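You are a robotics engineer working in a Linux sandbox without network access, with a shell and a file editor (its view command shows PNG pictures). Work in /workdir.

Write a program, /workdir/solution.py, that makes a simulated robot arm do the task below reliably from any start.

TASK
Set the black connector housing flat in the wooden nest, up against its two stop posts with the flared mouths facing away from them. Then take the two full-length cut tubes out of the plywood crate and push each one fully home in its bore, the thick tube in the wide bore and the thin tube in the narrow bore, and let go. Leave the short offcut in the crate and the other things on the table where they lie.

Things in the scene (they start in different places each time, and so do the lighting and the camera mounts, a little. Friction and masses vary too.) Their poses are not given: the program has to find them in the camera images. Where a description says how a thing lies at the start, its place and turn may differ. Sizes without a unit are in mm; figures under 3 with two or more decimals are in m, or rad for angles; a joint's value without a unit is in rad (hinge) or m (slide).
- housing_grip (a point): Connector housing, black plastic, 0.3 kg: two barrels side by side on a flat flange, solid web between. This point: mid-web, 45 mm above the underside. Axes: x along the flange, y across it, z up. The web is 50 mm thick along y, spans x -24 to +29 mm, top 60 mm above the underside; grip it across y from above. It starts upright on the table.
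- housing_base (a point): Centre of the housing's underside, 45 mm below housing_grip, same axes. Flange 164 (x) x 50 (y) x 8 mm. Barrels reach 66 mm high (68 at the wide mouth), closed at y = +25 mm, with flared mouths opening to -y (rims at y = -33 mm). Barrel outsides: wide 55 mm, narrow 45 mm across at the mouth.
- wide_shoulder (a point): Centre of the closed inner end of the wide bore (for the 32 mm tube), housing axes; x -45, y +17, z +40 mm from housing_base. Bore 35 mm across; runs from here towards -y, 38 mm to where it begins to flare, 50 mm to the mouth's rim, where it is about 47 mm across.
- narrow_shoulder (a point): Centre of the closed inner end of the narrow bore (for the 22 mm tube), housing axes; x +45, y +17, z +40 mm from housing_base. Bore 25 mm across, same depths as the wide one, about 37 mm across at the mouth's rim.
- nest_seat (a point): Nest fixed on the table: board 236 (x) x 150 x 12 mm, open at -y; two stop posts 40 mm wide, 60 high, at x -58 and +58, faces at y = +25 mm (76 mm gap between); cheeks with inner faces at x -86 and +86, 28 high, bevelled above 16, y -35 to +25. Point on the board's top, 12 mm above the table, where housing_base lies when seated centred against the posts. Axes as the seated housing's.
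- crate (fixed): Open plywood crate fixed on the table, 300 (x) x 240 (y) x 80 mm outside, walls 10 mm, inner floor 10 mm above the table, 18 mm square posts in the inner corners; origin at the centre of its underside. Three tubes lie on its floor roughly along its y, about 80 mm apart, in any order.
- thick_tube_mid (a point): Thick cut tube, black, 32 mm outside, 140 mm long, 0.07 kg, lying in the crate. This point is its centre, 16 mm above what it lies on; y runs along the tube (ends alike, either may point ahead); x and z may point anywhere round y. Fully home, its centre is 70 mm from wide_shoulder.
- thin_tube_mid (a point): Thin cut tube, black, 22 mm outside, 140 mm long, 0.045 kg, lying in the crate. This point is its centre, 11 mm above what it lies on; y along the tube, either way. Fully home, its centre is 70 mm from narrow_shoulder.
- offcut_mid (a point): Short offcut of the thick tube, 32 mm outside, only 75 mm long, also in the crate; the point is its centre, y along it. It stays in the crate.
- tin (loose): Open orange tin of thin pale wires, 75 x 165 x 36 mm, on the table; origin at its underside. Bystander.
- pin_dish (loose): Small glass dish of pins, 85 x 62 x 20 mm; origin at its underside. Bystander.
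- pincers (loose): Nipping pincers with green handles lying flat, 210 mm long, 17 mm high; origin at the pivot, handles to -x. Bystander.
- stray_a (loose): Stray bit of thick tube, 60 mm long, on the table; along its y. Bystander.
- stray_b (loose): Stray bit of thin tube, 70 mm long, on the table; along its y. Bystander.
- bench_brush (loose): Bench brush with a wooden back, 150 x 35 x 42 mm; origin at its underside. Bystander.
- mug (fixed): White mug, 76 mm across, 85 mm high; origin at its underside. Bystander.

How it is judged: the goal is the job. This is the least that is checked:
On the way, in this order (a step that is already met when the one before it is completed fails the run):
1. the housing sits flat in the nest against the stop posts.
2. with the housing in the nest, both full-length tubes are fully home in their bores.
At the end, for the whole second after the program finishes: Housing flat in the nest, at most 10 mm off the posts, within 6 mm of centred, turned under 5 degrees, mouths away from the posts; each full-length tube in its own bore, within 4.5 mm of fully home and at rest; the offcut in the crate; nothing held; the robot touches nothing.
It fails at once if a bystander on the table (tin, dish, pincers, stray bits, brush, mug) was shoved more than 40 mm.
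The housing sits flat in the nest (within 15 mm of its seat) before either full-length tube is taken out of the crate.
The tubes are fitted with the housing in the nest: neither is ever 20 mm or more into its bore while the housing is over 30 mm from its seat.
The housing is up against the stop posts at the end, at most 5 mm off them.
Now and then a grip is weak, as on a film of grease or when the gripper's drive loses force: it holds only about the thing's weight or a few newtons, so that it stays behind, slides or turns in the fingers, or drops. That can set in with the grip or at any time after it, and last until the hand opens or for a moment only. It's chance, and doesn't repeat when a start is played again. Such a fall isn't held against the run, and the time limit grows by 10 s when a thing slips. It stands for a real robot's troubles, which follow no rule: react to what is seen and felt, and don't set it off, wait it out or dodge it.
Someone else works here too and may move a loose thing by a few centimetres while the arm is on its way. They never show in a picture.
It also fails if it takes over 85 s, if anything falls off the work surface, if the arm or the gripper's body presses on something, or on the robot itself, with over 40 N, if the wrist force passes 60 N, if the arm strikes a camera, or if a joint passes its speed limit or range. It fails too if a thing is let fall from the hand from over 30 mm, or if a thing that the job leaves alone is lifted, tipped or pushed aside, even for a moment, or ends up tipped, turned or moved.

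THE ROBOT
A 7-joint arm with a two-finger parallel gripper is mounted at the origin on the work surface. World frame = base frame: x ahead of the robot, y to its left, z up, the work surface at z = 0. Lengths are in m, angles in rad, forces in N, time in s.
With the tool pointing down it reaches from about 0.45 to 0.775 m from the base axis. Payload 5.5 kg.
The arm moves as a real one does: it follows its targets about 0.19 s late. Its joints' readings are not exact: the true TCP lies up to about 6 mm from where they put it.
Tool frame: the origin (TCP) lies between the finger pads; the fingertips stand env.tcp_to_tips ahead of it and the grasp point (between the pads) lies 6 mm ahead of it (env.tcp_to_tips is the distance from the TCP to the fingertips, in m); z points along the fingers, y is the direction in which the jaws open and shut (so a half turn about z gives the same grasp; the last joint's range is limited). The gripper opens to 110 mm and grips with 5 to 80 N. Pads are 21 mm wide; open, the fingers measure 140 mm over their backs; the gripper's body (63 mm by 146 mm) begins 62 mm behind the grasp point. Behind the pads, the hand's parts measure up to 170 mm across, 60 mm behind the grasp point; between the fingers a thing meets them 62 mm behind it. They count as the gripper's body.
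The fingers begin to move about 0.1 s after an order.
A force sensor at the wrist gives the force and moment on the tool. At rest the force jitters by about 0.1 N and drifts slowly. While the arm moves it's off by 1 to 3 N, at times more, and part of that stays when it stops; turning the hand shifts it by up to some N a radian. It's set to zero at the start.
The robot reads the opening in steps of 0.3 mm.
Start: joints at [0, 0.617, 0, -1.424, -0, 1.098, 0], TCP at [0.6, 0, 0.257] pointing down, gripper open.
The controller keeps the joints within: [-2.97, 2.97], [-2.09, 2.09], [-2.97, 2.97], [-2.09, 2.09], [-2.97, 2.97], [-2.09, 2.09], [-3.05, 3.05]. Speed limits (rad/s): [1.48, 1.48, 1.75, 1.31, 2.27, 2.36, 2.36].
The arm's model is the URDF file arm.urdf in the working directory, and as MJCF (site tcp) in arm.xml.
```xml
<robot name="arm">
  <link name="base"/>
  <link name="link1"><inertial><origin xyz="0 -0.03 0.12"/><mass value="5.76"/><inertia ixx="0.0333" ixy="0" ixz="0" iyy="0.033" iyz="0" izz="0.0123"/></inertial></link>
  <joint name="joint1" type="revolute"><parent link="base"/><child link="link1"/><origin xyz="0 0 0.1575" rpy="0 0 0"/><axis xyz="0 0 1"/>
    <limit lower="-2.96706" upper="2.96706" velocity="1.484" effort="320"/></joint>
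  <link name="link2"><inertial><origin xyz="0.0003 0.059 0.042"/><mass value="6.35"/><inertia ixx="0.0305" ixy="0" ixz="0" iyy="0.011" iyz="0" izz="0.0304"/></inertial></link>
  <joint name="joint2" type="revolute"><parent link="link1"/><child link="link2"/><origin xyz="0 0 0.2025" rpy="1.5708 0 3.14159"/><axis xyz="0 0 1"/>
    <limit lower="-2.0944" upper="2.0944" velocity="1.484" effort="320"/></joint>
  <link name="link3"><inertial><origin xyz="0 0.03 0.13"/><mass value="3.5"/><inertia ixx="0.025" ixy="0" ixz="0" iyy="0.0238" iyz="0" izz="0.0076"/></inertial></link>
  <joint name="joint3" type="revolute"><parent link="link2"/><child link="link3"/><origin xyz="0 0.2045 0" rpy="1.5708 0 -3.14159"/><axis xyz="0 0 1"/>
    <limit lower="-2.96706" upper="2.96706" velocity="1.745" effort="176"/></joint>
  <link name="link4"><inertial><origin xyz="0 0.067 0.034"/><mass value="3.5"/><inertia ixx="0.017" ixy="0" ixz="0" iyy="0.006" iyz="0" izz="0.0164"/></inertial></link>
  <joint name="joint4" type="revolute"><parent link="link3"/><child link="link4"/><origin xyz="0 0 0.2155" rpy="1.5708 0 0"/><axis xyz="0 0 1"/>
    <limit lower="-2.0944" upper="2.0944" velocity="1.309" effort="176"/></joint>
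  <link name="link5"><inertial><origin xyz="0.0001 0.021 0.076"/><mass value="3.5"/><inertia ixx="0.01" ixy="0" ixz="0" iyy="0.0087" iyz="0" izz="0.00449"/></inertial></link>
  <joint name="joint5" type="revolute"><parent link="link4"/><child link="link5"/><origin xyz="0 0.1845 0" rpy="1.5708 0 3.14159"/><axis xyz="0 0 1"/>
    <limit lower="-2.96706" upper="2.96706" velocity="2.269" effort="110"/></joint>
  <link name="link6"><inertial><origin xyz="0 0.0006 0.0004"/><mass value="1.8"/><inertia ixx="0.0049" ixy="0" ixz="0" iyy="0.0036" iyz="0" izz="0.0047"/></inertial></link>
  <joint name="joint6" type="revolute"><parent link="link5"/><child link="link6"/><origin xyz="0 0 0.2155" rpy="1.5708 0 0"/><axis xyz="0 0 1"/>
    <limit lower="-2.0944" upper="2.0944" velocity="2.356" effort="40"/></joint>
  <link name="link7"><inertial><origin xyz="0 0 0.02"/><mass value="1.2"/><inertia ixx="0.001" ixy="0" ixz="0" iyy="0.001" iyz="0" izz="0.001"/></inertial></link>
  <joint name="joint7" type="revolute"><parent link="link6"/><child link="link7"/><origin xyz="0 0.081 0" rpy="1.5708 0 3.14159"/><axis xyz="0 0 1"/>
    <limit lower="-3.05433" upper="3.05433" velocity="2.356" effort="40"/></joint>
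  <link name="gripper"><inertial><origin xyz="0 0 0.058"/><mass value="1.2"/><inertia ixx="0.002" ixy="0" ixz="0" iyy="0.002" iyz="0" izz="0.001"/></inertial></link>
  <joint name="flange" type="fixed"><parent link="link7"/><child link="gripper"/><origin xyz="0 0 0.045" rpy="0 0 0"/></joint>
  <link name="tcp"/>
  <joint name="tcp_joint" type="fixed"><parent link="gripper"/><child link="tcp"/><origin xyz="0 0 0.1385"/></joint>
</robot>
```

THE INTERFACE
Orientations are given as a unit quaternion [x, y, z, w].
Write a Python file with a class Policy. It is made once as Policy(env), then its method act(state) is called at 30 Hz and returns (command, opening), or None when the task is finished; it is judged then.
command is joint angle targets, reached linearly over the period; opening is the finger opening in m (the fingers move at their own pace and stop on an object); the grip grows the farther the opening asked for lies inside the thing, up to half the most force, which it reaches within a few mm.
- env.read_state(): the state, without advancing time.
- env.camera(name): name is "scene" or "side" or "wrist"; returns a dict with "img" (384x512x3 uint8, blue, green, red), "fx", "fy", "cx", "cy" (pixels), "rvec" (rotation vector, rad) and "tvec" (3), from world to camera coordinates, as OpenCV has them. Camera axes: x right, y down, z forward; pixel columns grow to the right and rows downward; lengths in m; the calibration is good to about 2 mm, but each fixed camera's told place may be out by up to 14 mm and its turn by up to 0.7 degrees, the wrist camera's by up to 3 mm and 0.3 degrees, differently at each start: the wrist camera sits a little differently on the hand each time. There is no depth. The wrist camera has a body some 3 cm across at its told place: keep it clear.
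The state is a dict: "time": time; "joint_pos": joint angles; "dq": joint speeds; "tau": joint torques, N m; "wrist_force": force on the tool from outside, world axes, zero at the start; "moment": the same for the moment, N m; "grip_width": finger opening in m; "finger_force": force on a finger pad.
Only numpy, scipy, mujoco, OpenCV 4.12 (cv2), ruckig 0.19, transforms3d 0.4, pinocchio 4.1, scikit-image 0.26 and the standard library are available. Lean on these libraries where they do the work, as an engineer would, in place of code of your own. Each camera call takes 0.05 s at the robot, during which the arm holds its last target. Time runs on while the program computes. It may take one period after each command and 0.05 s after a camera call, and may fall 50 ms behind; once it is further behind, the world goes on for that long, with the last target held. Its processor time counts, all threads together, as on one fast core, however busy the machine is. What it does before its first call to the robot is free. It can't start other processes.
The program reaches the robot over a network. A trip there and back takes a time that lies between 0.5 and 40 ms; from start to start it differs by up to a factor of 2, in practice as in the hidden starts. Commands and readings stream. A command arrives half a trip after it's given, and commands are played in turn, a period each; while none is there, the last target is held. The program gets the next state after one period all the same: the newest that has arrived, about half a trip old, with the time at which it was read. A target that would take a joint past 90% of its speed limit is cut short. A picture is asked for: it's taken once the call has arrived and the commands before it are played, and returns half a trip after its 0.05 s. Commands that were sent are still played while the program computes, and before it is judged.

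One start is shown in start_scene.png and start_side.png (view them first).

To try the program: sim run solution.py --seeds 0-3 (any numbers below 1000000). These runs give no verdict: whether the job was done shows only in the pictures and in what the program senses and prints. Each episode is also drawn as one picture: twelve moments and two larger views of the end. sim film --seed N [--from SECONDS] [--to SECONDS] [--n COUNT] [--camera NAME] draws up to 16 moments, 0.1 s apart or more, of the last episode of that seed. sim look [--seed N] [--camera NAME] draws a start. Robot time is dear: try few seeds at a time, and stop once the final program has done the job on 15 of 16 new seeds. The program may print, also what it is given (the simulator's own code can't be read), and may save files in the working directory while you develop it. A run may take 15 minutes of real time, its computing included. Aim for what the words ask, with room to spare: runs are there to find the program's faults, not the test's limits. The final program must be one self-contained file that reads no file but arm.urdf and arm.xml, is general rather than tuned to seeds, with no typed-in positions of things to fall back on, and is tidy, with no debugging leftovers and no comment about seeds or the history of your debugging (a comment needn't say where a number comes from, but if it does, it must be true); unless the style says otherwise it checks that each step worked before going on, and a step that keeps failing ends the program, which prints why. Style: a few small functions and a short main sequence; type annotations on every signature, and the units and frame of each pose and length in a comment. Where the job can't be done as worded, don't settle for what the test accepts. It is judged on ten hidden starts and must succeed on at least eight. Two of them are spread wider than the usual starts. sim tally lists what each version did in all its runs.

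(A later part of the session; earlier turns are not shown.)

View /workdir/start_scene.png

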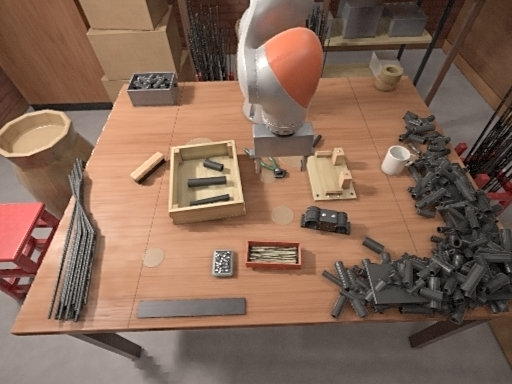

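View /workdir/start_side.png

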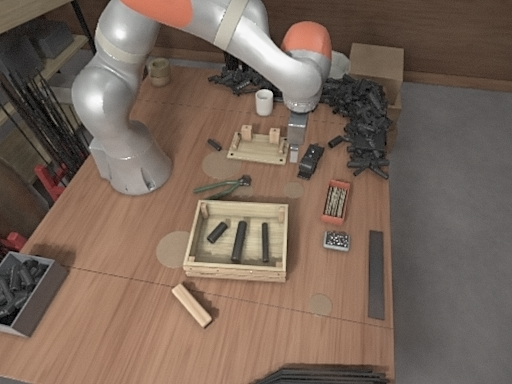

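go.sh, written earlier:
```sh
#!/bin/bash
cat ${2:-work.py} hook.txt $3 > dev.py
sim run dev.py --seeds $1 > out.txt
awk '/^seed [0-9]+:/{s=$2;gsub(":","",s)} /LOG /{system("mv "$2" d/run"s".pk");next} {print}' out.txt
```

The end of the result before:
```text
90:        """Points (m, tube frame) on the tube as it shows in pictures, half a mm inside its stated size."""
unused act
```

```bash
cd /workdir && sed 's/^_PLAN=.*/_PLAN={0:[(2,5.6,9,.004)],1:[(2,5.6,9,.004)]}/' inj.txt > inj3.txt && rm -f d/lock* && ./go.sh 33,38 work.py inj3.txt | grep -vE "cand|hfit|drawn|survey|carry|printed|crate |nest \[|touch|posts|room|tracked" | cut -c1-150
```

```text
seed 33: ran (59.4 s, 0.18 s of it while the program computed)
  peaks (forces smoothed over 0.04 s; joint_speed as a share of its limit): {'wrist_N': 26.3, 'joint_speed': 0.7}; upsets: ['housing was moved 18 mm a
    [  0.0|2] PLAN [(2, 5.6, 9, 0.004)]
    [  5.1|6] housing [ 669.3   81.1    4.8 -463.5    0.     0. ]
    [  7.3|7] held px 2.925102006011952
    [ 10.2|8] held px 3.3161774923927143
    [ 16.0|9] seat [-0.5 -0.4  0.   0.3  0.   0. ]
    [ 17.7|10]   lying 1.0 0.49 [ 623.4 -157.4   30.8 3061.    -0.    -0. ]
    [ 18.8|11]   lying 1.0 0.47 [ 623.4 -155.9   30.7 3065.7    0.    -0. ]
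    [ 21.3|12] held thick tube 1.0 [   -0.      0.     -0.  -1570.8     0.      0. ] [    0.1    -0.1     1.1 -1572.6     0.     -0.8]
    [ 24.6|14] held thick tube 1.0 [    0.1    -0.1     1.1 -1572.6     0.     -0.8] [    0.1    -0.1    -0.3 -1571.3     0.     -1. ]
    [ 26.0|14] INJECT (2, 5.6, 9, 0.004) [538.9 230.2  57.1]
    [ 26.2|14] insert None [ -0. -29.  -0.   0.  -0.   0.]
    [ 28.0|15] bore thick tube 0.71 [  1.1 -18.8  -8.1  16.1  -2.1 130.4]
    [ 28.0|15] the thick tube is not home yet
    [ 30.9|15] insert [-3.2  0.1 14.3] [  1.2 -13.4  -8.   15.6  -1.4 129.2]
    [ 31.7|15] insert [-1.2  0.   2.1] [  0.7  -6.4  -6.5  15.2  -0.5 128. ]
    [ 32.4|15] insert [-0.4  0.  -3.2] [ -0.3  -5.4  -5.4  14.9   0.5 126.8]
    [ 33.0|15] insert [-0.7  0.  10.3] [ -0.4  -4.9  -6.8  14.6   0.7 126.1]
    [ 33.6|15] insert [ 0.8 -0.  -2.2] [ -0.6  -4.4  -5.3  14.4   1.2 125.6]
    [ 34.2|15] insert [-3.2  0.1  7.9] [ -0.3  -4.3  -6.9  14.2   2.1 124.6]
    [ 34.8|15] insert [ 0.3 -0.  -3. ] [ -1.   -3.8  -5.5  14.    2.6 124. ]
    [ 36.8|16] bore thick tube 0.81 [ -0.1 -13.7  -7.4  17.8  -2.5 130.5]
    [ 36.8|16] the thick tube is not home yet
    [ 40.0|16] insert None [  1.5   3.9  -7.4  18.8  -2.5 130.5]
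    [ 41.8|17] bore thick tube 0.75 [  1.  -14.3  -7.4  30.7  -3.7 130.4]
    [ 41.8|17] the thick tube is not home yet
    [ 44.6|17] insert [-1.2  0.   0.2] [  2.2 -11.6  -7.6  27.8  -2.8 129.2]
    [ 45.3|17] insert [ 0.8 -0.   0.3] [  0.7 -10.7  -7.4  27.2  -2.1 127.9]
    [ 45.9|17] insert [ 0.2 -0.  -0.1] [  1.9 -10.2  -7.   27.1  -1.7 127.4]
    [ 46.5|17] insert [-2.1  0.1  3. ] [  2.  -10.   -7.2  26.7  -0.8 126.3]
    [ 47.1|17] insert [-0.3  0.  -1.5] [  1.   -9.1  -6.1  26.2   0.3 124.8]
    [ 47.7|17] insert [-0.8  0.   5.5] [  0.7  -8.9  -7.7  25.7   0.6 123.9]
    [ 48.3|17] insert [-0.2  0.   2.6] [  0.4  -7.9  -6.2  25.3   1.4 122.7]
    [ 50.4|18] bore thick tube 0.9 [ -0.3 -13.7  -7.4  30.2  -3.6 130.5]
    [ 50.4|18] the thick tube is not home yet
    [ 53.2|18] insert [-0.6  0.   0.8] [  1.7 -11.1  -7.5  26.9  -2.8 129.1]
    [ 53.8|18] insert [-0.7  0.  -1.4] [  0.7 -10.1  -6.5  26.5  -2.  128. ]
    [ 54.4|18] insert [-0.2  0.   5.5] [  0.2  -9.8  -7.8  26.   -2.1 127.3]
    [ 55.0|18] insert [-0.7  0.   1.8] [  0.1  -8.7  -6.4  25.5  -1.3 126.2]
    [ 55.7|18] insert [-0.5  0.  -2. ] [ -0.6  -7.9  -5.1  24.9  -0.4 124.7]
    [ 56.3|18] insert [-0.8  0.   3.2] [ -1.   -7.7  -6.6  24.5   0.1 123.8]
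    [ 56.9|18] insert [ 0.3 -0.  -0.8] [ -1.4  -6.7  -5.2  23.9   0.7 122.6]
    [ 58.1|18] giving up: the thick tube would not go home
seed 38: ran (57.55 s, 0.27 s of it while the program computed)
  peaks (forces smoothed over 0.04 s; joint_speed as a share of its limit): {'wrist_N': 23.02, 'joint_speed': 0.7}; upsets: ['housing was moved 34 mm 
    [  0.0|2] PLAN [(2, 5.6, 9, 0.004)]
    [  4.7|6] housing [ 510.  -118.5    4.2 -423.1    0.     0. ]
    [  7.0|7] held px 1.8504500795690775
    [ 10.5|8] held px 1.7920465851808192
    [ 16.4|9] seat [-0.  -0.3  0.  -2.   0.   0. ]
    [ 18.4|10]   lying 0.87 0.45 0.49 0.73 -0.1 0.44 0.52 0.48 0.26 0.33 [  387.   -385.4    30.1 -3120.2     0.     -0. ]
    [ 19.5|11]   lying 0.95 0.3 [  386.3  -385.6    30.1 -3112.     -0.     -0. ]
    [ 22.0|12] held thick tube 0.97 [   -0.      0.     -0.1 -1570.8     0.      0. ] [    0.3    -0.2     1.1 -1571.      0.      2.9]
    [ 25.7|14] held thick tube 0.97 [    0.3    -0.2     1.1 -1571.      0.      2.9] [    0.2    -0.     -0.6 -1572.7     0.     -0.1]
    [ 26.7|14] INJECT (2, 5.6, 9, 0.004) [452.6 153.1  56.7]
    [ 26.9|14] insert None [ -0. -40.  -0.   0.   0.   0.]
    [ 28.7|15] bore thick tube 0.46 [  2.6 -15.2  -7.6  15.7  -1.7 130.4]
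    [ 29.7|16]   lying 0.31 0.95 [ 452.4  148.3   20.2 3010.6    0.    -0.1]
    [ 30.7|17]   lying 0.4 0.68 0.36 0.17 0.26 0.23 0.94 0.94 0.58 0.56 [ 452.   148.1   31.6 3007.5   17.1 -231. ]
    [ 35.0|18] held thick tube 1.0 [    0.5     0.      1.9 -1570.8     0.      0. ] [    0.4    -0.1     4.1 -1571.8     0.      1.2]
    [ 37.7|20] held thick tube 0.99 [    0.4    -0.1     4.1 -1571.8     0.      1.2] [    2.1    -0.      3.3 -1572.5     0.      0.3]
    [ 40.5|20] insert [ 1.5 -0.2 -2.7] [-0.2  0.7 -0.1 -0.5  0.9 -1.2]
    [ 42.2|21] bore thick tube 0.96 [ 0.6 -1.2 -4.5  3.5 -0.1 90.9]
    [ 44.1|22]   lying 0.99 [  530.4  -358.9    25.2 -2841.5     0.      0. ]
    [ 45.2|23]   lying 0.99 [  530.6  -357.1    25.2 -2839.9     0.      0.1]
    [ 47.6|24] held thin tube 1.0 [    0.      0.     -5.  -1570.8     0.      0. ] [    0.5    -0.1    -3.5 -1574.4    -0.      0.9]
    [ 51.2|26] held thin tube 1.0 [    0.5    -0.1    -3.5 -1574.4    -0.      0.9] [    0.5    -0.1    -4.1 -1573.7    -0.     -0.4]
    [ 54.0|26] insert [ 1.2 -0.1 -1. ] [-0.1  1.  -0.1 -0.2  0.5 -0.7]
    [ 55.8|27] bore thick tube 0.98 [ 0.7 -0.1 -4.   4.7 -0.4 79. ]
    [ 56.2|28] bore thin tube 1.0 [ 0.5 -0.6 -4.  -7.9  0.6 79. ]
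    [ 56.2|28] done: the housing is seated and both tubes are home
2 run
```

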